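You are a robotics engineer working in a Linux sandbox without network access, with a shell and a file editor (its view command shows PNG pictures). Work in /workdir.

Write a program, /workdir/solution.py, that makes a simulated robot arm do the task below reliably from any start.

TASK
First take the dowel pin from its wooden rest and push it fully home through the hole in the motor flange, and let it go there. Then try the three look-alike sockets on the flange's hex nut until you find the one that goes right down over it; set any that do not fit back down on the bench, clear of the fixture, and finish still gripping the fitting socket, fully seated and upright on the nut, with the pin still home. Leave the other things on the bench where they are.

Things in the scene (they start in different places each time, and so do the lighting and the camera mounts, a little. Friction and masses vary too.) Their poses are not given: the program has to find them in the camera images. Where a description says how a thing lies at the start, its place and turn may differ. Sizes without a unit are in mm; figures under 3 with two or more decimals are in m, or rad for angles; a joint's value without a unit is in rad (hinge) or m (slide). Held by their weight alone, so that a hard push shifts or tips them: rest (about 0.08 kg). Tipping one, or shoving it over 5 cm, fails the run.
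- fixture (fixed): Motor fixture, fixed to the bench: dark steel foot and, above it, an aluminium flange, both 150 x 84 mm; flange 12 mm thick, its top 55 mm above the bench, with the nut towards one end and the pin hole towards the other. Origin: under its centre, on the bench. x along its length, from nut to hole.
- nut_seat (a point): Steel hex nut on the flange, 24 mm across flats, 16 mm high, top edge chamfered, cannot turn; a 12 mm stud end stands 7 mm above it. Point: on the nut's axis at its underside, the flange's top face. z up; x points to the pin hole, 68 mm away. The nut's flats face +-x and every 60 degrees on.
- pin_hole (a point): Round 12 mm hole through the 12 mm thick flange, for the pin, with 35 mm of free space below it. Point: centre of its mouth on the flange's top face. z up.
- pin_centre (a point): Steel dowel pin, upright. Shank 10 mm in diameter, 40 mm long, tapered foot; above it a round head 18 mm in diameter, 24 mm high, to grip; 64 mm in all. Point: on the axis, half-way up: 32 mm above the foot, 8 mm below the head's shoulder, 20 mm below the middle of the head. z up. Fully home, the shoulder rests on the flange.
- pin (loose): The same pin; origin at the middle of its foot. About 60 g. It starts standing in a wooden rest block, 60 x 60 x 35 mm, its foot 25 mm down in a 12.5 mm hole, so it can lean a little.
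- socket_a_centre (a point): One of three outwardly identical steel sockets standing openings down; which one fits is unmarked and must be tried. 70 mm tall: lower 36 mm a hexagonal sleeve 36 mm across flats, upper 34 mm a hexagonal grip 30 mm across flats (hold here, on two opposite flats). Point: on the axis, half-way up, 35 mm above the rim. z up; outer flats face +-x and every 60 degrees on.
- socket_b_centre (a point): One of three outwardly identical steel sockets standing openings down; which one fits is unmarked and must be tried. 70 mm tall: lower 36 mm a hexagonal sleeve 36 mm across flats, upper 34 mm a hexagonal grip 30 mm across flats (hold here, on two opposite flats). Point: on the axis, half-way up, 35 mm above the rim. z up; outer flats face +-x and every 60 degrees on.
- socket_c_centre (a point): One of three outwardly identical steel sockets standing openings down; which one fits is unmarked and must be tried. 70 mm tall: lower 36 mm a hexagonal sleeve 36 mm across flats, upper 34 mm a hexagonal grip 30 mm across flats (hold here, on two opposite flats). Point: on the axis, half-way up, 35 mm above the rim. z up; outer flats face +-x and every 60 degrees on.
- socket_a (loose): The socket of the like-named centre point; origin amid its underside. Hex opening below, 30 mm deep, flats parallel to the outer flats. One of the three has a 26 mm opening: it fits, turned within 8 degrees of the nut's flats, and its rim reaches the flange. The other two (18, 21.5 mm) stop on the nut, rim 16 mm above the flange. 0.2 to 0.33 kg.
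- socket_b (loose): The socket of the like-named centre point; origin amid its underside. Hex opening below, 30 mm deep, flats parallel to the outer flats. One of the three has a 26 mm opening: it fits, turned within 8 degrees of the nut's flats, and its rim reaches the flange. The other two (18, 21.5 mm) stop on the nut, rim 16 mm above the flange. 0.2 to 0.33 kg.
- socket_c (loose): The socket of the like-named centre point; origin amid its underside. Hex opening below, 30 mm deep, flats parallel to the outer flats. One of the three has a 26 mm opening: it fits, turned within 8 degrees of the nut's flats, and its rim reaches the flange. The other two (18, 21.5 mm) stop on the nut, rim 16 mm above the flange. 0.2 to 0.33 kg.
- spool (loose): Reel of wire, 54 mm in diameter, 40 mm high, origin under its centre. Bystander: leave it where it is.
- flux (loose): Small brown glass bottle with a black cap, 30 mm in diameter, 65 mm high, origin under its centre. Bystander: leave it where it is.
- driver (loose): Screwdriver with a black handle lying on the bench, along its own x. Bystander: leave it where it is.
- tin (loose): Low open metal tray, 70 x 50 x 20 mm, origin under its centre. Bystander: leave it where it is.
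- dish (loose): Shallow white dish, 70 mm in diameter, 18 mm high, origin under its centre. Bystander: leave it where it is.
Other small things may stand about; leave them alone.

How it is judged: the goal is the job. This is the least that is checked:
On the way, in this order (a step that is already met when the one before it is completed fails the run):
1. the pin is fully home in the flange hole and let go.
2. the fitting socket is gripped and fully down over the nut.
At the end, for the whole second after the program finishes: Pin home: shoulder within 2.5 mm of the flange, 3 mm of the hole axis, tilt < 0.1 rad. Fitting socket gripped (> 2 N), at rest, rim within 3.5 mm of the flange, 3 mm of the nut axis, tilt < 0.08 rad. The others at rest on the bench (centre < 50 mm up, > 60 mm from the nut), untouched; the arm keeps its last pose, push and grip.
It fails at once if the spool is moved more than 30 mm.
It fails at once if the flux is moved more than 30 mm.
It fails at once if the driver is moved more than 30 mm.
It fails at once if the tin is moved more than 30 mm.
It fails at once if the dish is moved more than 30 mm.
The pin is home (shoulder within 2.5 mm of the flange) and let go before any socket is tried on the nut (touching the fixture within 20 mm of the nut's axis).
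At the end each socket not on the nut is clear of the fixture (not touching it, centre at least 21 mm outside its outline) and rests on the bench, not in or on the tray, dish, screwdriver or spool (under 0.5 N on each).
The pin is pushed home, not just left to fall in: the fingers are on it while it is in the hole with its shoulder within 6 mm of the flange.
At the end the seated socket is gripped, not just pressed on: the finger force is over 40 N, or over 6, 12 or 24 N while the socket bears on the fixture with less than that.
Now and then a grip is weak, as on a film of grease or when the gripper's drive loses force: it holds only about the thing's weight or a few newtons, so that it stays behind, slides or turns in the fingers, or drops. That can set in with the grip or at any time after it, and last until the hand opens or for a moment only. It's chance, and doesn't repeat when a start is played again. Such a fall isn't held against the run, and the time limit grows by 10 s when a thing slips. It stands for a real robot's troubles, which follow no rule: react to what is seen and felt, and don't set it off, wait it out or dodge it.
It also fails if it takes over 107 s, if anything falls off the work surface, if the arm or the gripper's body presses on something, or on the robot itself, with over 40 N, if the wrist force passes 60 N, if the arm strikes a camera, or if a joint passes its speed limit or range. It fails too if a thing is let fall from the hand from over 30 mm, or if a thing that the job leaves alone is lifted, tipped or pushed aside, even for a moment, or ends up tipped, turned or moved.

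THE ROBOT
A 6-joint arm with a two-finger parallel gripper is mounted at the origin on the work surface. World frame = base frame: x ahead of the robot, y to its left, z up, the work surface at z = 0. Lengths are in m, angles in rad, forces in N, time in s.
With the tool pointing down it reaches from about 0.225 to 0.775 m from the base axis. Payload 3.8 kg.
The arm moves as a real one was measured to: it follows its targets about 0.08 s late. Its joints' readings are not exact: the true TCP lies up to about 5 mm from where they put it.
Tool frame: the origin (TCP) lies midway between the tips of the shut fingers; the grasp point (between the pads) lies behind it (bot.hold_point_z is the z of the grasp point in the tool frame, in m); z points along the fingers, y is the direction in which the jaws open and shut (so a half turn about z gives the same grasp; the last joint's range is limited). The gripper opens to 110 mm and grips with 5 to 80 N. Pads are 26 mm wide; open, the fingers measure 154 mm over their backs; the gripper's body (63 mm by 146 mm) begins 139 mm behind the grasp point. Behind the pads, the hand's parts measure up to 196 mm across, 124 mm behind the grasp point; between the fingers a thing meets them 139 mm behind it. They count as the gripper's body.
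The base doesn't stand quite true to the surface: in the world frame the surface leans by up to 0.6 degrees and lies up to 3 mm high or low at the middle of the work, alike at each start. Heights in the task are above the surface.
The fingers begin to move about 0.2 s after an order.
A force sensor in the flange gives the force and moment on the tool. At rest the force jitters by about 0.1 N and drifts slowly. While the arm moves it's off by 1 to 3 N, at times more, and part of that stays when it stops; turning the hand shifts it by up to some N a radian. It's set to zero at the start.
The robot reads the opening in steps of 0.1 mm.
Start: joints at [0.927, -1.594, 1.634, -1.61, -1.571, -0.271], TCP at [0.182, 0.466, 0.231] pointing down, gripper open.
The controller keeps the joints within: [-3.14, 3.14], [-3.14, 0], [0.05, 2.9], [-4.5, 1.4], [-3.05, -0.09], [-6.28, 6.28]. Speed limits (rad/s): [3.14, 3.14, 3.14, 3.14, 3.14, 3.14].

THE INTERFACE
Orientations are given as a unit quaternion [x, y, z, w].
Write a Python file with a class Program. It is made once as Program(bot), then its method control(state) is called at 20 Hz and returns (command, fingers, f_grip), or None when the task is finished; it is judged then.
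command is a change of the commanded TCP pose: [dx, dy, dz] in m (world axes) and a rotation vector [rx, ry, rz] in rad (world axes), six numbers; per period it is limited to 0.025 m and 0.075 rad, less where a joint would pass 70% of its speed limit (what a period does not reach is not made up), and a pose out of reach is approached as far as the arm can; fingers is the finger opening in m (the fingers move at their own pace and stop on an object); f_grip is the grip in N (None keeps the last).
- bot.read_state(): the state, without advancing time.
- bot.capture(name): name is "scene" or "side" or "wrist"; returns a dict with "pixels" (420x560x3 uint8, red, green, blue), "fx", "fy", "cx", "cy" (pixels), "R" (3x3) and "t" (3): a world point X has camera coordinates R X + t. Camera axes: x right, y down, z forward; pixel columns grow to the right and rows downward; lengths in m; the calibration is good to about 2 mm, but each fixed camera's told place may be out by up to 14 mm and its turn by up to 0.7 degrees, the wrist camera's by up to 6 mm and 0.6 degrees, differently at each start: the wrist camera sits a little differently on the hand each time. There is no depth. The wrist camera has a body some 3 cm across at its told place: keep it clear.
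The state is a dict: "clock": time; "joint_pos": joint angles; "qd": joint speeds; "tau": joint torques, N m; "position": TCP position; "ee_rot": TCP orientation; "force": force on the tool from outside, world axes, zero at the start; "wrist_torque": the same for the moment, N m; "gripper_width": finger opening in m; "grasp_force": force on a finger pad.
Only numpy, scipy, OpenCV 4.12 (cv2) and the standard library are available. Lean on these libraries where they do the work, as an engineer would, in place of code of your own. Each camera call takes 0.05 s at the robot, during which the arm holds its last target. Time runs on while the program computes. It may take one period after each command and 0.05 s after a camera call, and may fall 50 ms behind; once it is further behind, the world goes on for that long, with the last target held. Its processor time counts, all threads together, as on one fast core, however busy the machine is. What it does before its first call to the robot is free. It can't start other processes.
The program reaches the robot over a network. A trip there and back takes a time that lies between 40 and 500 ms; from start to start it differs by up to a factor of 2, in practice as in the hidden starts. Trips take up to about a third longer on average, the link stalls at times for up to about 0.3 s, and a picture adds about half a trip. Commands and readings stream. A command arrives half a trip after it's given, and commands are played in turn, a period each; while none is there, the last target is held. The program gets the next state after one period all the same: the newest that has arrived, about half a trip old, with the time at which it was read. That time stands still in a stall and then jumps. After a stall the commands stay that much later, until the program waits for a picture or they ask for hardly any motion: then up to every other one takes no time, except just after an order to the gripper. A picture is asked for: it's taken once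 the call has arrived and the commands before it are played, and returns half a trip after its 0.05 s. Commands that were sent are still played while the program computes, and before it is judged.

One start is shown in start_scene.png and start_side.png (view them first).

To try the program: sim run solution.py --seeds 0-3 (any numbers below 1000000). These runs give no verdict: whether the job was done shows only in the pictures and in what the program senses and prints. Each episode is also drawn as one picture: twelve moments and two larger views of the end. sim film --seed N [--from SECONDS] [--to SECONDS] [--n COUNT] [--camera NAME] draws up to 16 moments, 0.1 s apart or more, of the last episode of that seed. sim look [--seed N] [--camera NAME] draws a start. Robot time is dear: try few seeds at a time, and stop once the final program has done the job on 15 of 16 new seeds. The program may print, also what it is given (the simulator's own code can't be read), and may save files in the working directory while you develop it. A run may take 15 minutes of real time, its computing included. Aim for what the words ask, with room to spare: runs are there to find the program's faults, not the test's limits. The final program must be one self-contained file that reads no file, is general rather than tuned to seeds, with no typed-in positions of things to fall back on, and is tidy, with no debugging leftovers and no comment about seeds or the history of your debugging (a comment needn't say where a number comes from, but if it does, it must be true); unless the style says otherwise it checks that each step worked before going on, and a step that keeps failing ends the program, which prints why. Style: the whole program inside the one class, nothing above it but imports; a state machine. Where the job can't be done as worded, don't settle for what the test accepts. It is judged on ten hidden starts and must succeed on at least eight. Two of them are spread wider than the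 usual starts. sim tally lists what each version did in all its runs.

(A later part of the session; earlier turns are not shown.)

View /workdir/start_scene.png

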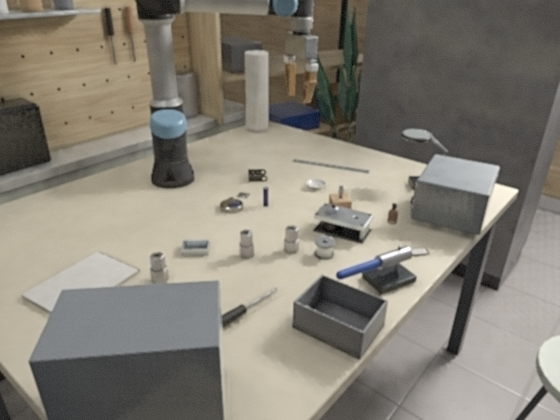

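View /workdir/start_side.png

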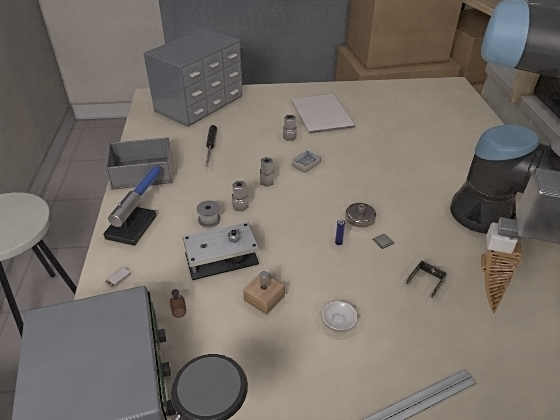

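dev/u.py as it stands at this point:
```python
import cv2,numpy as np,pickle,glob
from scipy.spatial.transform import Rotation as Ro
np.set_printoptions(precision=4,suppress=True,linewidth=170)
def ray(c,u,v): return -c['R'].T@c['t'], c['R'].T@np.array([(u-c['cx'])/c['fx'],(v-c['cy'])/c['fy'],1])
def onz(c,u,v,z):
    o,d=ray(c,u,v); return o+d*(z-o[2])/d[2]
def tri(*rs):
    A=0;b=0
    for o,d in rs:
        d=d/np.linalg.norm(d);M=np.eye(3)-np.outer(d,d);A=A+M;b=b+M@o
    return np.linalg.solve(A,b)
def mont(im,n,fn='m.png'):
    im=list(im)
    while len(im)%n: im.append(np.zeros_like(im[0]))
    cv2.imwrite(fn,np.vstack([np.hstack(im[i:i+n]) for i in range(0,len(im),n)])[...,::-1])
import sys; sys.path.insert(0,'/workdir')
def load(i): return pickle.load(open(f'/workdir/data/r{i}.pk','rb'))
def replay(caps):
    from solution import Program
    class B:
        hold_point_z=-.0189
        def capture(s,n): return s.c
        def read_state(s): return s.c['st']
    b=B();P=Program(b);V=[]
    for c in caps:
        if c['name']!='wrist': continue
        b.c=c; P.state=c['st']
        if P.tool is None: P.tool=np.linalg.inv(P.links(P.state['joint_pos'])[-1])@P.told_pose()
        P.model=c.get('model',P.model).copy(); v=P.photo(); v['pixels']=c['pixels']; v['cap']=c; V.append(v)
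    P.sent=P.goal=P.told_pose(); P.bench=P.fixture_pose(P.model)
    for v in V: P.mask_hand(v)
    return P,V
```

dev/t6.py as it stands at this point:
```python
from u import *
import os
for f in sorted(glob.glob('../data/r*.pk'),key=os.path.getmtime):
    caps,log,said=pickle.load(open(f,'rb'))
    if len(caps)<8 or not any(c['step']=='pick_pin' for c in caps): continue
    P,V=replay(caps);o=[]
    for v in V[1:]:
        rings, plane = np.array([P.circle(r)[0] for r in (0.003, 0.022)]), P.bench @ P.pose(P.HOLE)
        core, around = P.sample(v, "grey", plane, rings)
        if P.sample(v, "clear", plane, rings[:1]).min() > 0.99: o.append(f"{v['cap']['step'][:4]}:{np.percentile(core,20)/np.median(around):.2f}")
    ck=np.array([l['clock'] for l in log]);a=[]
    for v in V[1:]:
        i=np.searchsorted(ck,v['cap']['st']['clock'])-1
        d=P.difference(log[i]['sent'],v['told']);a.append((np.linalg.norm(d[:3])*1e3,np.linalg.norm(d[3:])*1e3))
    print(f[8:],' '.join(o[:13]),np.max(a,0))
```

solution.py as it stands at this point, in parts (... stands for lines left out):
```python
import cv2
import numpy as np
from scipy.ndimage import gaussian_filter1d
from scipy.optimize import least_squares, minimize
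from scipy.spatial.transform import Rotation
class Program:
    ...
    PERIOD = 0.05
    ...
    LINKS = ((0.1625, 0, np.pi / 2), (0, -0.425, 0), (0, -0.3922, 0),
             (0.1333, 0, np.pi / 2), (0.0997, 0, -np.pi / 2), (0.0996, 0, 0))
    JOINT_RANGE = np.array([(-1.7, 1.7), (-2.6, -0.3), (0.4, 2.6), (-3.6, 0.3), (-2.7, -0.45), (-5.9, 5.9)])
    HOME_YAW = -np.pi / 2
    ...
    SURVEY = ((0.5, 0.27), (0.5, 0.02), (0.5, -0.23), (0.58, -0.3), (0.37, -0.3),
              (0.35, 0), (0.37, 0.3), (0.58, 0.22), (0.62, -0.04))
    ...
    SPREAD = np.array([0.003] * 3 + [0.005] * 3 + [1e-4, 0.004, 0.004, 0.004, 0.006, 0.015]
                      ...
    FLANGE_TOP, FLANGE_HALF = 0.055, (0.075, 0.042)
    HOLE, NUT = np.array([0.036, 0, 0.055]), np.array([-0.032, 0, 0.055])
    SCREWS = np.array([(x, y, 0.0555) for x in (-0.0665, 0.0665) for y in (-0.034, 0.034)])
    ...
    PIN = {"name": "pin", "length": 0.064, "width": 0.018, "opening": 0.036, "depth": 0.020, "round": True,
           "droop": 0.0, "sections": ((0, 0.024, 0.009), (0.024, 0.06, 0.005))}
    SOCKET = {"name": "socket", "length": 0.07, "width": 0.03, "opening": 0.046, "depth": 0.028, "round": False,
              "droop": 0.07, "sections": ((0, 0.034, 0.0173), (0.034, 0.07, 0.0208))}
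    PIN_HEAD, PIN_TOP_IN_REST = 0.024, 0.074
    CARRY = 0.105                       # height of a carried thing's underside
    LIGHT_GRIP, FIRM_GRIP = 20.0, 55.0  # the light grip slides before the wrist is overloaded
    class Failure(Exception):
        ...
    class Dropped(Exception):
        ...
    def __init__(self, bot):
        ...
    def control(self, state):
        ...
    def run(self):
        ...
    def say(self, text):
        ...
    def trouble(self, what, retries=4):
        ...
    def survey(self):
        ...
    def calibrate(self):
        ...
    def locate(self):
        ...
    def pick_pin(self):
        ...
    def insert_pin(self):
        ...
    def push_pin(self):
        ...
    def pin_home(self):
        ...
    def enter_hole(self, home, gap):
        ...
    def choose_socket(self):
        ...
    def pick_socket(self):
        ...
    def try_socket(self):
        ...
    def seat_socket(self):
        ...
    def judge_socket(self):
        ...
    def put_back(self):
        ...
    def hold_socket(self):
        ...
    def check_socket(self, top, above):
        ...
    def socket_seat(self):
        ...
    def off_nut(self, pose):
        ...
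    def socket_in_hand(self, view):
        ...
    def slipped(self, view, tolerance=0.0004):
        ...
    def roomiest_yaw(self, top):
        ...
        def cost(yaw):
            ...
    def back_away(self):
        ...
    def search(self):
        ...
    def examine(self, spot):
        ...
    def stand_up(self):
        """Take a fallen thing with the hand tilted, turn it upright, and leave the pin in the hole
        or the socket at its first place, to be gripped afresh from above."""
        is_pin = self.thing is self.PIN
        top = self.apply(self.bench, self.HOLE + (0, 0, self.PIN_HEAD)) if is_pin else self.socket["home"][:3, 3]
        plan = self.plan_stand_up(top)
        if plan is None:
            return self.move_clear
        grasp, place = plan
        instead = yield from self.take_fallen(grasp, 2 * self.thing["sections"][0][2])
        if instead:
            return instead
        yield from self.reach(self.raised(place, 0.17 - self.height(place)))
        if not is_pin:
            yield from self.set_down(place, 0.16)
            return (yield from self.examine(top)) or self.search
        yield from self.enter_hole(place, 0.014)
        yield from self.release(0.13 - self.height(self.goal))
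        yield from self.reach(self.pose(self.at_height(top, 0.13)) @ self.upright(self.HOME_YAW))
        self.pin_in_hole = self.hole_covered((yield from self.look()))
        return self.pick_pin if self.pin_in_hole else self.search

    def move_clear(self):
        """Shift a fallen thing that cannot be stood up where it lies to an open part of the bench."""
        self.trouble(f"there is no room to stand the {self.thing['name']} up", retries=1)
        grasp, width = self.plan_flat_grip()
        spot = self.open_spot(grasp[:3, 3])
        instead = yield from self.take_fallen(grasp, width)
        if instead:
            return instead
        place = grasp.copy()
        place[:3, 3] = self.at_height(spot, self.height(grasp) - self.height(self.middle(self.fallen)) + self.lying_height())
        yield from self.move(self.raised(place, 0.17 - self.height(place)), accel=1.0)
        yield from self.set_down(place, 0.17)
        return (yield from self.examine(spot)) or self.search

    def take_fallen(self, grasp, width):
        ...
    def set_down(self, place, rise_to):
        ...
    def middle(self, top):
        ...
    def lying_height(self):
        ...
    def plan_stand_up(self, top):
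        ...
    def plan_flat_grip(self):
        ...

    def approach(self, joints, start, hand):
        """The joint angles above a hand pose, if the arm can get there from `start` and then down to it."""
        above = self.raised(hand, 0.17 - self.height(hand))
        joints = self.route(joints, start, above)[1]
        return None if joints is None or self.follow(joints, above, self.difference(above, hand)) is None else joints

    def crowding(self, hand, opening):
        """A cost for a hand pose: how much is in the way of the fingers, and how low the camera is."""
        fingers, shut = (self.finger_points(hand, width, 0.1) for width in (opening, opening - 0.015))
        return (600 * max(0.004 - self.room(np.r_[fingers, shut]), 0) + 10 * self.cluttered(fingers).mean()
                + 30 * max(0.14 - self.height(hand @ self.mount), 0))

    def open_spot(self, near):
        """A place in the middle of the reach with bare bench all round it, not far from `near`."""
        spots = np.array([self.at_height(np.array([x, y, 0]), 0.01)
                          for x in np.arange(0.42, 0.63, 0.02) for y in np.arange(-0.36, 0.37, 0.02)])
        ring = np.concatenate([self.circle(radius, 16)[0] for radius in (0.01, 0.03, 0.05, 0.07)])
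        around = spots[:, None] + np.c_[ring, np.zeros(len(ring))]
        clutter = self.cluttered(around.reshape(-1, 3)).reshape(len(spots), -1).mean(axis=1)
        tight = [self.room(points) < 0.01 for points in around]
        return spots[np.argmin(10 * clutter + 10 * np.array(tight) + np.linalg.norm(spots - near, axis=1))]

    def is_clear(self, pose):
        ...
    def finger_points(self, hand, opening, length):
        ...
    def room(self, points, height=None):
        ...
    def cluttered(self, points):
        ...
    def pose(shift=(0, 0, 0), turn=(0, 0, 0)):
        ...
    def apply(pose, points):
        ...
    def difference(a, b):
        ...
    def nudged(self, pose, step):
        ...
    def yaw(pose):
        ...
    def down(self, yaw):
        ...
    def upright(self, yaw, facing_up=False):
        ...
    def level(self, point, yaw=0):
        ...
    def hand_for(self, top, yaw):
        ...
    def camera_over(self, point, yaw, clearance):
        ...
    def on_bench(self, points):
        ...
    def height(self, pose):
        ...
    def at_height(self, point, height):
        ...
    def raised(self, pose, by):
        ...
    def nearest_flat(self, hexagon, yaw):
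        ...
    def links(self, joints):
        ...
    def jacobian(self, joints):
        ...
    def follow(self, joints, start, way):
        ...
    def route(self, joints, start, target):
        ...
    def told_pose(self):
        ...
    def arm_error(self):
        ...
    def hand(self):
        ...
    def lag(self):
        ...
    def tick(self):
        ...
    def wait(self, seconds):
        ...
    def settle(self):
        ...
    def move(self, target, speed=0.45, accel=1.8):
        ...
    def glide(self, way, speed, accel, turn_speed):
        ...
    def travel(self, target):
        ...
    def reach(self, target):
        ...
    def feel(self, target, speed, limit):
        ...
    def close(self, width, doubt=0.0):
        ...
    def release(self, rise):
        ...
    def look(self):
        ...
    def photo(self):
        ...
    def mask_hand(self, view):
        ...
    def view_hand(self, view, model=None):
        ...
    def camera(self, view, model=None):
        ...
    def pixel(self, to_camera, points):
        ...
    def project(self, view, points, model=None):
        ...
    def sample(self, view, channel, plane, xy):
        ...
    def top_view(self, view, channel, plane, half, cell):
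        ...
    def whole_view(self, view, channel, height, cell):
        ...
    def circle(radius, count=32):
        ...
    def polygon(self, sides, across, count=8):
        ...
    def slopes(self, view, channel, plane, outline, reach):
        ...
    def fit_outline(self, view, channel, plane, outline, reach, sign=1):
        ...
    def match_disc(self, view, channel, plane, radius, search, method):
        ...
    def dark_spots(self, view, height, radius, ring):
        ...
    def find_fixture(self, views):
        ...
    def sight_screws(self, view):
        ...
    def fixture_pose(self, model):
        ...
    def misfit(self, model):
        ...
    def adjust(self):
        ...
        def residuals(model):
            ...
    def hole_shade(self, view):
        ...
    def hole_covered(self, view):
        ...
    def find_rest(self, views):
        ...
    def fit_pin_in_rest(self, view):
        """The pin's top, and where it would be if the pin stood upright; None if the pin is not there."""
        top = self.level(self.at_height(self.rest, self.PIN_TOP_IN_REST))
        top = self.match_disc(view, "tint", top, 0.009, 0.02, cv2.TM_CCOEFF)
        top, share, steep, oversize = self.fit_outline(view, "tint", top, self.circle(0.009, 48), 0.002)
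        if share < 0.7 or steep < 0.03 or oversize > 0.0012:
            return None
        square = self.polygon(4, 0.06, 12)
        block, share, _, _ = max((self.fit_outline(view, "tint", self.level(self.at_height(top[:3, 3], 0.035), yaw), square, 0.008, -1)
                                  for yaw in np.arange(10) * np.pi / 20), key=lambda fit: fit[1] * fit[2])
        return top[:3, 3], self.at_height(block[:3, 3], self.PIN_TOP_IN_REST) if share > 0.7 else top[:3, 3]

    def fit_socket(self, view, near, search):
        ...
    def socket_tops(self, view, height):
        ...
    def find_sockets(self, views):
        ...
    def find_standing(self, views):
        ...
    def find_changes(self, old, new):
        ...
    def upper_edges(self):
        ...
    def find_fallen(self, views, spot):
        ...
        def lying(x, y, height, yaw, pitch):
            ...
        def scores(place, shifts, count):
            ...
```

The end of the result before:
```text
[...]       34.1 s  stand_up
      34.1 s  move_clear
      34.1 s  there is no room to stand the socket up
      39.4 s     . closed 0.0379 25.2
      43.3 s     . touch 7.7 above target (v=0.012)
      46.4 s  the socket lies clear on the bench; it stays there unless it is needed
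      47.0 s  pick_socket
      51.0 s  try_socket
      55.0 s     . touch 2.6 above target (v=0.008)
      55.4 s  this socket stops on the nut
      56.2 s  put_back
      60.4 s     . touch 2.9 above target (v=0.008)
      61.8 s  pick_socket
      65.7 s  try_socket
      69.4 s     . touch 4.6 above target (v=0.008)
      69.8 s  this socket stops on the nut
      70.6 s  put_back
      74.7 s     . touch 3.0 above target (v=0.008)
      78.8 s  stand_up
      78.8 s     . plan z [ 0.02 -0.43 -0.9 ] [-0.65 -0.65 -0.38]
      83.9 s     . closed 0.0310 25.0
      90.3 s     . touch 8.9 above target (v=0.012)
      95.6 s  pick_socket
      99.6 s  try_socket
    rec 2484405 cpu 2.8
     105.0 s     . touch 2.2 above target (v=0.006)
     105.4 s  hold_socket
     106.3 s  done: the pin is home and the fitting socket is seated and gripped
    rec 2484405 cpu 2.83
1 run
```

```bash
cd /workdir; python3 - <<'E'
s=open('solution.py').read()
def rep(a,b,n=1):
    global s
    assert s.count(a)>=1,a
    s=s.replace(a,b)
def between(a,b,new):
    global s
    i=s.index(a);j=s.index(b,i);s=s[:i]+new+s[j:]
between("        if not is_pin:\n            yield from self.set_down","    def move_clear",'''        if is_pin:
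            yield from self.enter_hole(place, 0.014)
            yield from self.release(0.13 - self.height(self.goal))
        else:
            yield from self.set_down(place, 0.13)
        yield from self.reach(self.pose(self.at_height(top, 0.13)) @ self.upright(self.HOME_YAW))
        if is_pin:
            self.pin_in_hole = self.hole_covered((yield from self.look()))
            return self.pick_pin if self.pin_in_hole else self.search
        standing = yield from self.check_socket(self.socket["home"], self.goal)
        if standing is None:
            return self.search
        self.socket.update(top=standing, lying=False)
        return self.pick_socket

''')
between("    def crowding(self","    def open_spot",'''    def crowding(self, hand, opening):
        """A cost for a hand pose: how much is in the fingers' way, and how low the gripper's body and camera are."""
        fingers, shut = (self.finger_points(hand, width, 0.1) for width in (opening, opening - 0.015))
        body = self.on_bench(self.apply(hand, [(-0.032, 0, -0.143), (0.032, 0, -0.143)]))[:, 2].min()
        return (600 * max(0.004 - self.room(np.r_[fingers, shut]), 0) + 10 * self.cluttered(fingers).mean()
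                + 40 * max(0.1 - body, 0) + 30 * max(0.14 - self.height(hand @ self.mount), 0))

''')
open('solution.py','w').write(s)
E
cat solution.py | sed -n 1,520p; awk 'length>125' solution.py | wc -l; wc -l solution.py
```

```text
import cv2
import numpy as np
from scipy.ndimage import gaussian_filter1d
from scipy.optimize import least_squares, minimize
from scipy.spatial.transform import Rotation


class Program:
    """Push the dowel pin home, then find the socket that fits the nut and hold it there.

    A state machine: each state is a generator that yields one command per period and returns
    the next state.

        survey -> calibrate -> locate -> pick_pin -> insert_pin -> push_pin
        -> pick_socket -> try_socket -> seat_socket -> judge_socket -> hold_socket
        (a socket that does not fit: judge_socket -> put_back -> pick_socket)
        (a grip that gives way: back_away -> search -> pick_..., or stand_up if the thing fell over)

    Everything is seen with the wrist camera. The flange's four corner screws serve as a
    calibration target: one fit gives the camera's place on the hand, the joints' offsets and the
    fixture's pose, and with it the plane of the bench. Poses are 4x4 matrices in the frame so
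    corrected; a thing's pose is that of the middle of its top face. Lengths are in m.
    """

    PERIOD = 0.05
    # The arm: (d, a, twist) of each link, and the joint ranges kept to when the hand is tilted.
    LINKS = ((0.1625, 0, np.pi / 2), (0, -0.425, 0), (0, -0.3922, 0),
             (0.1333, 0, np.pi / 2), (0.0997, 0, -np.pi / 2), (0.0996, 0, 0))
    JOINT_RANGE = np.array([(-1.7, 1.7), (-2.6, -0.3), (0.4, 2.6), (-3.6, 0.3), (-2.7, -0.45), (-5.9, 5.9)])
    HOME_YAW = -np.pi / 2
    # Hand positions from which the reach is surveyed; all but the first three only if something is missing.
    SURVEY = ((0.5, 0.27), (0.5, 0.02), (0.5, -0.23), (0.58, -0.3), (0.37, -0.3),
              (0.35, 0), (0.37, 0.3), (0.58, 0.22), (0.62, -0.04))
    # Expected spread of the calibration: camera shift and turn, joint offsets, fixture shift and turn.
    SPREAD = np.array([0.003] * 3 + [0.005] * 3 + [1e-4, 0.004, 0.004, 0.004, 0.006, 0.015]
                      + [1, 1, 0.01, 0.006, 0.006, 1])

    # The fixture in its own frame. Where the hole and the screws lie on it was measured in wrist pictures.
    FLANGE_TOP, FLANGE_HALF = 0.055, (0.075, 0.042)
    HOLE, NUT = np.array([0.036, 0, 0.055]), np.array([-0.032, 0, 0.055])
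    SCREWS = np.array([(x, y, 0.0555) for x in (-0.0665, 0.0665) for y in (-0.034, 0.034)])
    # Loose things. width: where gripped; opening: of the fingers to go round it; depth: of the
    # fingertips below the top; droop: of the top end when lying, in rad; sections: (from, to, radius)
    # measured down from the top.
    PIN = {"name": "pin", "length": 0.064, "width": 0.018, "opening": 0.036, "depth": 0.020, "round": True,
           "droop": 0.0, "sections": ((0, 0.024, 0.009), (0.024, 0.06, 0.005))}
    SOCKET = {"name": "socket", "length": 0.07, "width": 0.03, "opening": 0.046, "depth": 0.028, "round": False,
              "droop": 0.07, "sections": ((0, 0.034, 0.0173), (0.034, 0.07, 0.0208))}
    PIN_HEAD, PIN_TOP_IN_REST = 0.024, 0.074
    CARRY = 0.105                       # height of a carried thing's underside
    LIGHT_GRIP, FIRM_GRIP = 20.0, 55.0  # the light grip slides before the wrist is overloaded

    class Failure(Exception):
        """The job cannot be finished."""

    class Dropped(Exception):
        """The fingers have closed on nothing while they should be holding something."""

    def __init__(self, bot):
        cv2.setNumThreads(1)
        self.bot = bot
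        self.machine = self.run()
        self.state = None
        self.goal = self.sent = None    # the hand's wanted pose, and the same as the controller has it
        self.opening, self.grip = 0.11, self.LIGHT_GRIP
        self.holding = None             # the fingers' opening on the thing that they should be holding
        self.held = None                # its pose in the tool frame
        self.tool = self.mount = self.lens = None
        self.model = self.prior = np.zeros(18)
        self.bench = None               # the fixture's frame, whose xy plane is the bench
        self.views, self.surveyed, self.sightings = [], [], []
        self.calibrated = False
        self.empty_hole = None          # how dark the empty pin hole looks
        self.thing = self.PIN
        self.rest = None
        self.pin_in_hole = False
        self.sockets, self.socket = [], None
        self.fallen = None
        self.troubles = {}

    def control(self, state):
        self.state = state
        return next(self.machine, None)

    def run(self):
        self.sent = self.goal = self.told_pose()
        self.tool = np.linalg.inv(self.links(self.state["joint_pos"])[-1]) @ self.sent
        self.photo()
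        step = self.survey
        while step:
            self.say(step.__name__)
            try:
                try:
                    step = yield from step()
                except self.Dropped:
                    self.trouble(f"the {self.thing['name']} slipped out of the fingers")
                    step = self.back_away
            except self.Failure as why:
                self.say(f"giving up: {why}")
                return
        self.say("done: the pin is home and the fitting socket is seated and gripped")

    def say(self, text):
        print(f"{self.state['clock']:6.1f} s  {text}")

    def trouble(self, what, retries=4):
        """Report a failed step, and end the program if it keeps failing."""
        self.say(what)
        self.troubles[what] = self.troubles.get(what, 0) + 1
        if self.troubles[what] > retries:
            raise self.Failure(f"{what} ({retries + 1} times)")

    # ------------------------------------------------------------------ states: finding things

    def survey(self):
        if len(self.surveyed) == len(self.SURVEY):
            raise self.Failure("could not find the fixture, the pin's rest and three sockets")
        yield from self.move(self.pose((*self.SURVEY[len(self.surveyed)], 0.36)) @ self.down(-np.pi))
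        self.surveyed.append((yield from self.look()))
        if self.calibrated:
            return self.locate
        if len(self.surveyed) >= 3:
            self.bench = self.find_fixture(self.surveyed)
        return self.survey if self.bench is None else self.calibrate

    def calibrate(self):
        self.model = self.prior = np.r_[np.zeros(12), self.bench[:2, 3], 0, 0, 0, self.yaw(self.bench)]
        for view in self.surveyed:
            self.sight_screws(view)
        self.adjust()
        good = 0
        for yaw, tilt in ((-np.pi, (0.35, 0, 0)), (-2.0, (0, -0.3, 0)), (-0.9, (0, 0.3, 0)),
                          (-1.5, (-0.3, 0, 0)), (-2.6, (0, 0.25, 0))):
            flange = self.pose(self.apply(self.bench, (0, 0, self.FLANGE_TOP)))
            yield from self.move(flange @ self.down(yaw) @ self.pose(turn=tilt) @ self.pose((0.055, 0, -0.085)))
            good += self.sight_screws((yield from self.look())) >= 3
            self.adjust()
            if good >= 3 and np.median(np.abs(self.misfit(self.model))) < 0.15:
                self.calibrated = True
                self.empty_hole = max(self.hole_shade(view) for view in self.views[-3:])
                for view in self.views:
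                    self.mask_hand(view)
                return self.locate
        raise self.Failure("the flange's screws were not seen well enough to calibrate the camera")

    def locate(self):
        yield from self.tick()
        self.rest, tops = self.find_rest(self.surveyed), self.find_sockets(self.views)
        if self.rest is None or len(tops) < 3:
            return self.survey
        self.sockets = [{"top": top, "home": top, "tried": False, "lying": False} for top in tops[:3]]
        return self.pick_pin

    # ------------------------------------------------------------------ states: the pin

    def pick_pin(self):
        self.opening, self.grip, yaw = self.PIN["opening"], self.LIGHT_GRIP, self.HOME_YAW
        if self.pin_in_hole:
            top = self.apply(self.bench, self.HOLE + (0, 0, self.PIN_HEAD))
        else:
            yield from self.travel(self.camera_over(self.at_height(self.rest, self.PIN_TOP_IN_REST), yaw, 0.045))
            found = self.fit_pin_in_rest((yield from self.look()))
            if found is None:
                self.trouble("the pin is not in its rest")
                return self.search
            top, self.rest = found
            lean = top - self.rest
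            if np.linalg.norm(lean) > 0.001:    # close along the lean, which sets the pin upright
                yaw, top = yaw + (np.arctan2(lean[1], lean[0]) - yaw) % np.pi - np.pi / 2, self.rest
        self.held = self.pose((0, 0, -self.PIN["depth"]))
        grasp = self.hand_for(top, yaw)
        yield from self.travel(self.raised(grasp, 0.026))
        if self.pin_in_hole:
            yield from self.settle()
            yield from self.feel(grasp, 0.02, 5)
        else:
            yield from self.move(grasp, speed=0.08)
        if not (yield from self.close(self.PIN["width"])):
            self.trouble("no firm grip on the pin")
            yield from self.release(0.05)
            return self.pick_pin
        if self.pin_in_hole:
            yield from self.move(self.raised(grasp, 0.008))
            yield from self.settle()
            return self.push_pin
        yield from self.move(self.raised(grasp, self.CARRY - 0.01), accel=1.0)
        yield from self.settle()
        return self.insert_pin

    def insert_pin(self):
        yield from self.move(self.raised(self.pin_home(), self.CARRY - 0.015), accel=1.2)
        self.sight_screws((yield from self.look()))
        self.adjust()
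        yield from self.enter_hole(self.pin_home(), 0.019)
        return self.push_pin

    def push_pin(self):
        home = self.pin_home()
        stopped = ((yield from self.feel(self.raised(home, 0.002), 0.02, 7))
                   or (yield from self.feel(self.raised(home, -0.0025), 0.006, 6)))
        gap = self.height(self.hand()) - self.height(home)
        yield from self.release(0.06 - gap)
        self.pin_in_hole = self.hole_covered((yield from self.look()))
        if not self.pin_in_hole:
            self.trouble("the pin is not in the hole")
            return self.search
        if not stopped or abs(gap) > 0.0015:
            self.trouble("the pin was not felt to stop fully home")
            return self.pick_pin
        self.thing = self.SOCKET
        return self.choose_socket

    def pin_home(self):
        return self.hand_for(self.apply(self.bench, self.HOLE + (0, 0, self.PIN_HEAD)), self.yaw(self.goal))

    def enter_hole(self, home, gap):
        """Lower the pin to `gap` short of `home`. If its foot misses, the pin has turned in the
        fingers, which it can only do across the pads: feel for the hole along that line."""
        across, above = np.cross(home[:3, 1], self.bench[:3, 2]), 0.058
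        for offset in (0, 0.003, -0.003, 0.006, -0.006, 0.009, -0.009, 0.012, -0.012):
            aim = self.pose(offset * across) @ home
            yield from self.move(self.raised(aim, above), speed=0.12)
            yield from self.settle()
            stopped = yield from self.feel(self.raised(aim, gap), 0.025, 8)
            reached = self.height(self.hand()) - self.height(home)
            if not stopped or reached < 0.028:
                return
            self.say("the pin's foot missed the hole")
            above = max(reached, 0.04) + 0.003
            yield from self.move(self.raised(aim, above))
        raise self.Failure("the pin will not enter the hole")

    # ------------------------------------------------------------------ states: the sockets

    def choose_socket(self):
        yield from self.tick()
        if all(socket["tried"] for socket in self.sockets):
            self.trouble("none of the sockets went down over the nut", retries=1)
            for socket in self.sockets:
                socket["tried"] = False
        self.socket = min((socket for socket in self.sockets if not socket["tried"]),
                          key=lambda socket: (socket["lying"], self.off_nut(socket["top"])))
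        if self.socket["lying"]:
            yield from self.move(self.raised(self.goal, 0.17 - self.height(self.goal)))
            return (yield from self.examine(self.middle(self.socket["top"])[:3, 3])) or self.search
        return self.pick_socket

    def pick_socket(self):
        self.opening, self.grip = self.SOCKET["opening"], self.LIGHT_GRIP
        self.held = self.pose((0, 0, -self.SOCKET["depth"]))
        top = self.socket["top"]
        yaw = self.roomiest_yaw(top)
        above = self.raised(self.hand_for(top[:3, 3], yaw), self.SOCKET["depth"] + 0.035)
        top = yield from self.check_socket(top, above)
        if top is None:
            self.trouble("the socket is not standing where it was")
            return self.search
        self.socket["top"] = top
        if self.socket["tried"] and (np.linalg.norm((top - self.socket["home"])[:3, 3]) < 0.005 or self.is_clear(top)):
            return self.choose_socket
        grasp = self.hand_for(top[:3, 3], self.nearest_flat(top, yaw))
        yield from self.move(self.raised(grasp, self.SOCKET["depth"] + 0.004), speed=0.15)
        yield from self.move(grasp, speed=0.08)
        firm = yield from self.close(self.SOCKET["width"])
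        self.held = self.socket_in_hand(self.photo())
        if not firm or self.held is None:
            self.trouble("no firm grip on the socket")
            yield from self.release(0.045)
            return self.pick_socket
        rim = self.height(top) - self.SOCKET["length"]
        on_nut = self.off_nut(top) < 0.0025
        if on_nut and rim < self.FLANGE_TOP + 0.004:
            return self.seat_socket
        yield from self.move(self.raised(grasp, self.CARRY - rim), accel=1.0)
        if self.slipped((yield from self.look())):
            return self.put_back
        # A socket that fell on to something may have stood askew: it goes by way of the bench.
        return self.put_back if self.socket["tried"] or (rim > 0.003 and not on_nut) else self.try_socket

    def try_socket(self):
        yield from self.move(self.raised(self.socket_seat(), self.CARRY - self.FLANGE_TOP), accel=1.2)
        view = yield from self.look()
        if self.slipped(view):
            return self.put_back
        self.sight_screws(view)
        self.adjust()
        seat = self.socket_seat()
        yield from self.move(self.raised(seat, 0.027), accel=0.6)
        yield from self.settle()
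        if ((yield from self.feel(self.raised(seat, 0.017), 0.025, 6))
                or (yield from self.feel(self.raised(seat, 0.011), 0.008, 6))):
            return self.judge_socket
        return self.back_away if self.slipped(self.photo(), 0.001) else self.seat_socket

    def seat_socket(self):
        seat = self.socket_seat()
        near = self.height(self.goal) - self.height(seat) < 0.005
        if near or not (yield from self.feel(self.raised(seat, 0.0015), 0.02, 8)):
            yield from self.feel(self.raised(seat, -0.0025), 0.006, 6)
        return self.judge_socket

    def judge_socket(self):
        seat = self.socket_seat()
        view = yield from self.look()
        gap = self.height(self.view_hand(view)) - self.height(seat)
        if self.slipped(view, 0.001):
            return self.back_away
        if gap < -0.002:
            self.trouble("the socket was not felt to stop on the flange")
            return self.back_away
        if gap < 0.002:
            return self.hold_socket
        if 0.01 < gap < 0.018:
            self.say("this socket stops on the nut")
            self.socket["tried"] = True
        else:
            self.trouble("the socket stopped neither on the nut nor on the flange", retries=2)
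        yield from self.move(self.raised(seat, self.CARRY - self.FLANGE_TOP), accel=0.8)
        yield from self.settle()
        return self.put_back

    def put_back(self):
        home = self.socket["home"]
        place = self.hand_for(home[:3, 3], self.roomiest_yaw(home))
        yield from self.move(self.raised(place, self.CARRY), accel=1.2)
        yield from self.move(self.raised(place, 0.027), accel=0.8)
        if self.slipped((yield from self.look())):
            yield from self.feel(self.raised(place, -0.002), 0.02, 5)
        else:
            yield from self.move(self.raised(place, 0.0015), speed=0.06)
            yield from self.settle()
            yield from self.feel(self.raised(place, -0.003), 0.008, 5)
        yield from self.release(self.height(home) + 0.035 - self.height(self.goal))
        top = yield from self.check_socket(home, self.goal)
        if top is None:
            self.trouble("the socket is not standing where it was put")
            return self.search
        self.socket["top"] = top
        return self.choose_socket if self.socket["tried"] else self.pick_socket

    def hold_socket(self):
        self.grip = self.FIRM_GRIP
        yield from self.wait(0.5)
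        if self.slipped((yield from self.look()), 0.001):
            return self.back_away
        if self.state["grasp_force"] < 45:
            self.trouble("the grip on the seated socket is weak")
            return self.back_away
        return None

    def check_socket(self, top, above):
        """The pose of a socket standing near `top`, seen from `above` or, in case of glare, from aside."""
        for aside in (0, 0.04):
            yield from self.travel(above @ self.pose((aside, 0, 0)))
            found = self.fit_socket((yield from self.look()), top, 0.015)
            if found and found[1] > 0.02:
                return found[0]
        return None

    def socket_seat(self):
        top = self.apply(self.bench, self.NUT + (0, 0, self.SOCKET["length"]))
        return self.hand_for(top, self.nearest_flat(self.bench, self.yaw(self.goal)))

    def off_nut(self, pose):
        return np.linalg.norm(self.on_bench(pose[:3, 3])[:2] - self.NUT[:2])

    def socket_in_hand(self, view):
        hand = self.view_hand(view)
        found = self.fit_socket(view, hand @ self.pose((0, 0, -self.SOCKET["depth"])), 0.008)
        return np.linalg.inv(hand) @ found[0] if found else None

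    def slipped(self, view, tolerance=0.0004):
        now = self.socket_in_hand(view)
        if now is not None and np.linalg.norm(now[:3, 3] - self.held[:3, 3]) < tolerance:
            return False
        self.trouble("the socket has moved in the fingers", retries=8)
        return True

    def roomiest_yaw(self, top):
        """The grip across a socket's flats that leaves the open fingers the most room."""
        def cost(yaw):
            fingers = self.finger_points(self.hand_for(top[:3, 3], yaw), self.SOCKET["opening"], 0.03)
            return abs(yaw - self.HOME_YAW) + 300 * max(0.012 - self.room(fingers), 0) + 3 * self.cluttered(fingers).mean()
        yaws = self.nearest_flat(top, self.HOME_YAW) + np.pi / 3 * np.array([-1, 0, 1])
        return min(yaws, key=cost)

    # ------------------------------------------------------------------ states: after a slip

    def back_away(self):
        """Stop, let go, rise, and look for the thing first where it was."""
        where = self.hand()
        self.goal = self.raised(self.goal, max(self.height(where) - self.height(self.goal), 0))
        yield from self.release(max(0.17 - self.height(self.goal), 0.01))
        yield from self.reach(self.pose(self.goal[:3, 3]) @ self.upright(self.HOME_YAW))
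        if self.thing is self.PIN:
            at_rest = np.linalg.norm(where[:2, 3] - self.rest[:2]) < 0.01
            self.pin_in_hole = False
            return self.pick_pin if at_rest else self.search
        top = self.socket["top"]
        if self.height(top) < 0.08 and np.linalg.norm(where[:2, 3] - top[:2, 3]) < 0.01:
            return self.pick_socket
        if self.off_nut(where) < 0.02:
            return (yield from self.examine(where[:3, 3])) or self.search
        return self.search

    def search(self):
        """Repeat the survey's pictures, nearest first, and look closely at what has newly appeared."""
        self.trouble(f"searching for the {self.thing['name']}")
        self.opening, here = 0.11, self.goal[:2, 3]
        yield from self.move(self.raised(self.goal, max(0.17 - self.height(self.goal), 0)))
        for old in sorted(self.surveyed, key=lambda view: np.linalg.norm(view["told"][:2, 3] - here)):
            yield from self.reach(self.view_hand(old))
            new = yield from self.look()
            if self.thing is self.PIN and self.hole_covered(new):
                self.pin_in_hole = True
                return self.pick_pin
            for spot in self.find_changes(old, new):
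                step = yield from self.examine(spot)
                if step:
                    return step
        raise self.Failure(f"the {self.thing['name']} is nowhere to be seen")

    def examine(self, spot):
        """Look for the lost thing from straight above a spot and from one side. Returns the state
        that deals with it as it stands or lies, or None if it is not there."""
        self.opening, views = 0.11, []
        above = self.camera_over(self.at_height(spot, 0), self.HOME_YAW, 0.17)
        for aside in (0, -0.09 if spot[0] > 0.45 else 0.09):
            yield from self.reach(self.pose((aside, 0, 0)) @ above)
            views.append((yield from self.look()))
        top = self.find_standing(views) if self.thing is self.SOCKET else None
        if top is not None:
            self.socket.update(top=top, lying=False)
            return self.pick_socket
        self.fallen = self.find_fallen(views, spot)
        if self.fallen is None:
            return None
        if self.thing is self.SOCKET and not self.socket["lying"] and self.is_clear(self.fallen):
            self.say("the socket lies clear on the bench; it stays there unless it is needed")
            self.socket.update(top=self.fallen, lying=True)
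            return self.choose_socket
        return self.stand_up

    def stand_up(self):
        """Take a fallen thing with the hand tilted, turn it upright, and leave the pin in the hole
        or the socket at its first place, to be gripped afresh from above."""
        is_pin = self.thing is self.PIN
        top = self.apply(self.bench, self.HOLE + (0, 0, self.PIN_HEAD)) if is_pin else self.socket["home"][:3, 3]
        plan = self.plan_stand_up(top)
        if plan is None:
            return self.move_clear
        grasp, place = plan
        instead = yield from self.take_fallen(grasp, 2 * self.thing["sections"][0][2])
        if instead:
            return instead
        yield from self.reach(self.raised(place, 0.17 - self.height(place)))
        if is_pin:
            yield from self.enter_hole(place, 0.014)
            yield from self.release(0.13 - self.height(self.goal))
        else:
            yield from self.set_down(place, 0.13)
        yield from self.reach(self.pose(self.at_height(top, 0.13)) @ self.upright(self.HOME_YAW))
        if is_pin:
            self.pin_in_hole = self.hole_covered((yield from self.look()))
            return self.pick_pin if self.pin_in_hole else self.search
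        standing = yield from self.check_socket(self.socket["home"], self.goal)
        if standing is None:
            return self.search
        self.socket.update(top=standing, lying=False)
        return self.pick_socket

    def move_clear(self):
        """Shift a fallen thing that cannot be stood up where it lies to an open part of the bench."""
        self.trouble(f"there is no room to stand the {self.thing['name']} up", retries=1)
        grasp, width = self.plan_flat_grip()
        spot = self.open_spot(grasp[:3, 3])
        instead = yield from self.take_fallen(grasp, width)
        if instead:
            return instead
        place = grasp.copy()
        place[:3, 3] = self.at_height(spot, self.height(grasp) - self.height(self.middle(self.fallen)) + self.lying_height())
        yield from self.move(self.raised(place, 0.17 - self.height(place)), accel=1.0)
        yield from self.set_down(place, 0.17)
        return (yield from self.examine(spot)) or self.search

    def take_fallen(self, grasp, width):
        """Grip a fallen thing and lift it. If that fails, returns the state to go on with instead."""
        self.opening, self.grip = width + 0.012, self.LIGHT_GRIP + 5
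        yield from self.reach(self.raised(grasp, 0.17 - self.height(grasp)))
        yield from self.move(self.raised(grasp, 1.8 * self.lying_height() + 0.002), speed=0.3)
        yield from self.settle()
        yield from self.feel(grasp, 0.016, 4)
        blocked = self.height(self.goal) - self.height(grasp) > 0.004
        if not blocked and not (yield from self.close(width, 0.009)):
            self.trouble(f"no firm grip on the fallen {self.thing['name']}", retries=2)
            return self.back_away
        yield from self.move(self.raised(grasp, 0.17 - self.height(grasp)), accel=1.0)
        return self.move_clear if blocked else None

    def set_down(self, place, rise_to):
        """Put down a thing whose place in the fingers is known only roughly."""
        yield from self.move(self.raised(place, 0.008), speed=0.25, accel=0.8)
        yield from self.settle()
        yield from self.feel(self.raised(place, -0.008), 0.012, 5)
        yield from self.release(rise_to - self.height(self.goal))

    def middle(self, top):
        return top @ self.pose((0, 0, -self.thing["length"] / 2))

    def lying_height(self):
        """The height of the thing's axis when it lies on its side."""
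        return max(radius for _, _, radius in self.thing["sections"]) * (1 if self.thing["round"] else 0.866)

    def plan_stand_up(self, top):
        """Hand poses to grip the fallen thing by its top part and to have it upright with its top
        at `top`; None if there is no room or reach for that."""
        best, plan, now = np.inf, None, self.state["joint_pos"]
        opening = 2 * self.thing["sections"][0][2] + 0.012
        for tilt in np.radians((35, 22, 48)):
            for flip in (0, np.pi):
9
1194 solution.py
```

```bash
cd /workdir; sed -i 's/top, 0.009, 0.02, cv2.TM_CCOEFF)/top, 0.009, 0.028, cv2.TM_CCOEFF)/' solution.py
python3 - <<'E'
s=open('/workdir/solution.py').read()
s=s.replace("""        -> pick_socket -> try_socket -> seat_socket -> judge_socket -> hold_socket
        (a socket that does not fit: judge_socket -> put_back -> pick_socket)
        (a grip that gives way: back_away -> search -> pick_..., or stand_up if the thing fell over)
""","""        -> choose_socket -> pick_socket -> try_socket -> seat_socket -> judge_socket -> hold_socket

        a socket that does not fit:  try_socket -> judge_socket -> put_back -> choose_socket
        a grip that gives way:       back_away -> search -> (move_clear ->) (stand_up ->) pick again
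""")
open('/workdir/solution.py','w').write(s)
E
cd dev; python3 - <<'E'
from u import *
import os
for f in sorted(glob.glob('../data/r*.pk'),key=os.path.getmtime):
    caps,log,said=pickle.load(open(f,'rb'))
    if len(caps)<8 or not any(c['step']=='pick_pin' for c in caps): continue
    P,V=replay(caps[:8]);P.rest=P.find_rest(V[1:4]);r=P.fit_pin_in_rest(V[7]);print(np.round((r[0]-P.rest)[:2]*1e3),np.round((r[0]-r[1])[:2]*1e3,1),end=' | ')
E
cd ..; echo; sim run solution.py --seeds 100-107 | grep -vE "s  (survey|calibrate|locate|choose_socket|judge_socket|seat_socket|push_pin|insert_pin|try_socket|put_back|hold_socket)$|printed" | sed 's/(forces smoothed.*limit)//'
```

```text
[3. 5.] [ 0.1 -0.1] | [-2. 10.] [0. 0.] | [-4. 11.] [-0.2 -0.1] | [4. 9.] [-0.2 -0.1] | [ 1. 10.] [ 0. -0.] | [-3. 10.] [ 0. -0.] | [-3.  8.] [-0.  -0.1] | [-5. 11.] [-0.1 -0.3] | [ 1. 10.] [ 0.1 -0.1] | [ 1. 12.] [ 0.2 -0. ] | [-3. 10.] [0.1 0.1] | [-1. 10.] [-0. -0.] | [ 1. 10.] [ 0.1 -0. ] | [-2. 16.] [-0.2 -0.1] | [-7.  4.] [ 0.  -0.1] | [-3. 10.] [0.2 0.1] | [3. 8.] [ 0.1 -0. ] | [-5. 11.] [-0.2 -0.3] | [-1. 10.] [-0.  -0.2] | [-5. 11.] [-0.1 -0.1] | 
seed 100: ran (35.13 s, 0.12 s of it while the program computed)
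  peaks : {'wrist_N': 13.93, 'joint_speed': 0.64}
      10.3 s  pick_pin
      21.8 s  pick_socket
      33.8 s  done: the pin is home and the fitting socket is seated and gripped
seed 101: ran (39.49 s, 0.17 s of it while the program computed)
  peaks : {'wrist_N': 14.38, 'joint_speed': 0.69}
      10.2 s  pick_pin
      21.2 s  the pin was not felt to stop fully home
      21.2 s  pick_pin
      26.9 s  pick_socket
      38.1 s  done: the pin is home and the fitting socket is seated and gripped
seed 102: ran (65.19 s, 0.25 s of it while the program computed)
  peaks : {'wrist_N': 13.07, 'joint_speed': 0.63}
       9.7 s  pick_pin
      21.3 s  pick_socket
      24.5 s  the socket slipped out of the fingers
      24.5 s  back_away
      26.1 s  pick_socket
      33.4 s  this socket stops on the nut
      39.0 s  pick_socket
      47.1 s  this socket stops on the nut
      53.1 s  pick_socket
      63.8 s  done: the pin is home and the fitting socket is seated and gripped
seed 103: ran (66.3 s, 0.14 s of it while the program computed)
  peaks : {'wrist_N': 19.16, 'joint_speed': 0.69}
      10.6 s  pick_pin
      22.6 s  pick_socket
      31.3 s  this socket stops on the nut
      37.5 s  pick_socket
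      46.6 s  this socket stops on the nut
      53.3 s  pick_socket
      64.9 s  done: the pin is home and the fitting socket is seated and gripped
seed 104: ran (66.76 s, 0.24 s of it while the program computed)
  peaks : {'wrist_N': 21.41, 'joint_speed': 0.58}
      10.5 s  pick_pin
      23.3 s  pick_socket
      31.8 s  this socket stops on the nut
      37.8 s  pick_socket
      46.6 s  this socket stops on the nut
      53.3 s  pick_socket
      65.4 s  done: the pin is home and the fitting socket is seated and gripped
seed 105: ran (50.08 s, 0.17 s of it while the program computed)
  peaks : {'wrist_N': 15.32, 'joint_speed': 0.59}
      10.1 s  pick_pin
      22.0 s  pick_socket
      30.9 s  this socket stops on the nut
      37.1 s  pick_socket
      48.7 s  done: the pin is home and the fitting socket is seated and gripped
seed 106: ran (50.79 s, 0.13 s of it while the program computed)
  peaks : {'wrist_N': 18.5, 'joint_speed': 0.59}
      10.6 s  pick_pin
      22.7 s  pick_socket
      31.5 s  this socket stops on the nut
      37.8 s  pick_socket
      49.4 s  done: the pin is home and the fitting socket is seated and gripped
seed 107: ran (66.18 s, 0.24 s of it while the program computed)
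  peaks : {'wrist_N': 37.84, 'joint_speed': 0.68}
      10.1 s  pick_pin
      21.5 s  pick_socket
      26.4 s  the socket has moved in the fingers
      28.8 s  the socket has moved in the fingers
      31.9 s  pick_socket
      40.0 s  this socket stops on the nut
      46.1 s  pick_socket
      56.5 s  the socket was not felt to stop on the flange
      56.5 s  back_away
      60.1 s  pick_socket
      64.8 s  done: the pin is home and the fitting socket is seated and gripped
seed 100 drawn, picture: /workdir/pics/film_34_100.png
seed 101 drawn, picture: /workdir/pics/film_34_101.png
seed 102 drawn, picture: /workdir/pics/film_34_102.png
seed 103 drawn, picture: /workdir/pics/film_34_103.png
seed 104 drawn, picture: /workdir/pics/film_34_104.png
seed 105 drawn, picture: /workdir/pics/film_34_105.png
seed 106 drawn, picture: /workdir/pics/film_34_106.png
seed 107 drawn, picture: /workdir/pics/film_34_107.png
8 run
```

```bash
cd /workdir; cat > dev/ends.py <<'E'
import cv2,numpy as np,sys,glob
o=[]
for f in sys.argv[1:]:
    im=cv2.imread(f);s=im[675:,600:];s=cv2.resize(s[90:400,110:440],None,fx=1.65,fy=1.65,interpolation=cv2.INTER_CUBIC);s=cv2.convertScaleAbs(s,alpha=1.25)
    cv2.putText(s,f[-7:-4],(4,20),0,.7,(0,255,255),2);o.append(s)
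while len(o)%3:o.append(0*o[0])
cv2.imwrite('m.png',np.vstack([np.hstack(o[i:i+3]) for i in range(0,len(o),3)]))
E
python3 dev/ends.py pics/film_34_10?.png; cd dev; python3 - <<'E'
from u import *
import os
for f in sorted(glob.glob('../data/r*.pk'),key=os.path.getmtime)[-9:]:
    caps,log,said=pickle.load(open(f,'rb'));P,V=replay(caps);ck=np.array([l['clock'] for l in log]);A=[]
    for v in V[1:]:
        i=np.searchsorted(ck,v['cap']['st']['clock'])-2
        if i<0 or log[i]['grasp_force']>5: continue
        d=P.difference(log[i]['sent'],v['told']);A.append((np.linalg.norm(d[:3])*1e3,np.linalg.norm(d[3:])*1e3))
    q=np.abs([l['qd'] for l in log]);k=q.max(1).argmax()
    print(np.median(A,0),np.max(A,0),'qd',q.max()/3.14,q[k].argmax(),log[k]['step'],round(log[k]['clock'],1))
E
```

View /workdir/m.png

```text
[0.212  0.7865] [0.2888 1.5958] qd 0.6435575470501853 5 calibrate 8.0
[0.2013 0.6762] [0.4958 2.061 ] qd 0.6384798721905187 5 calibrate 7.7
[0.222 0.649] [0.4779 1.5821] qd 0.5837400362825991 5 calibrate 7.2
[0.2006 1.6453] [0.4004 4.0321] qd 0.6927031599756894 5 calibrate 7.6
[0.192  0.7382] [0.3269 1.3949] qd 0.608676183598917 5 calibrate 7.4
[0.1541 0.7697] [0.2812 1.8387] qd 0.6519909455419157 5 calibrate 7.0
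[0.1921 0.6295] [0.3194 1.4269] qd 0.6067440688764535 5 calibrate 7.3
[0.1928 0.7852] [0.4096 1.665 ] qd 0.6435703032034621 5 calibrate 8.0
[0.2002 0.6295] [0.313  1.4626] qd 0.6069993399900895 5 calibrate 7.3
```

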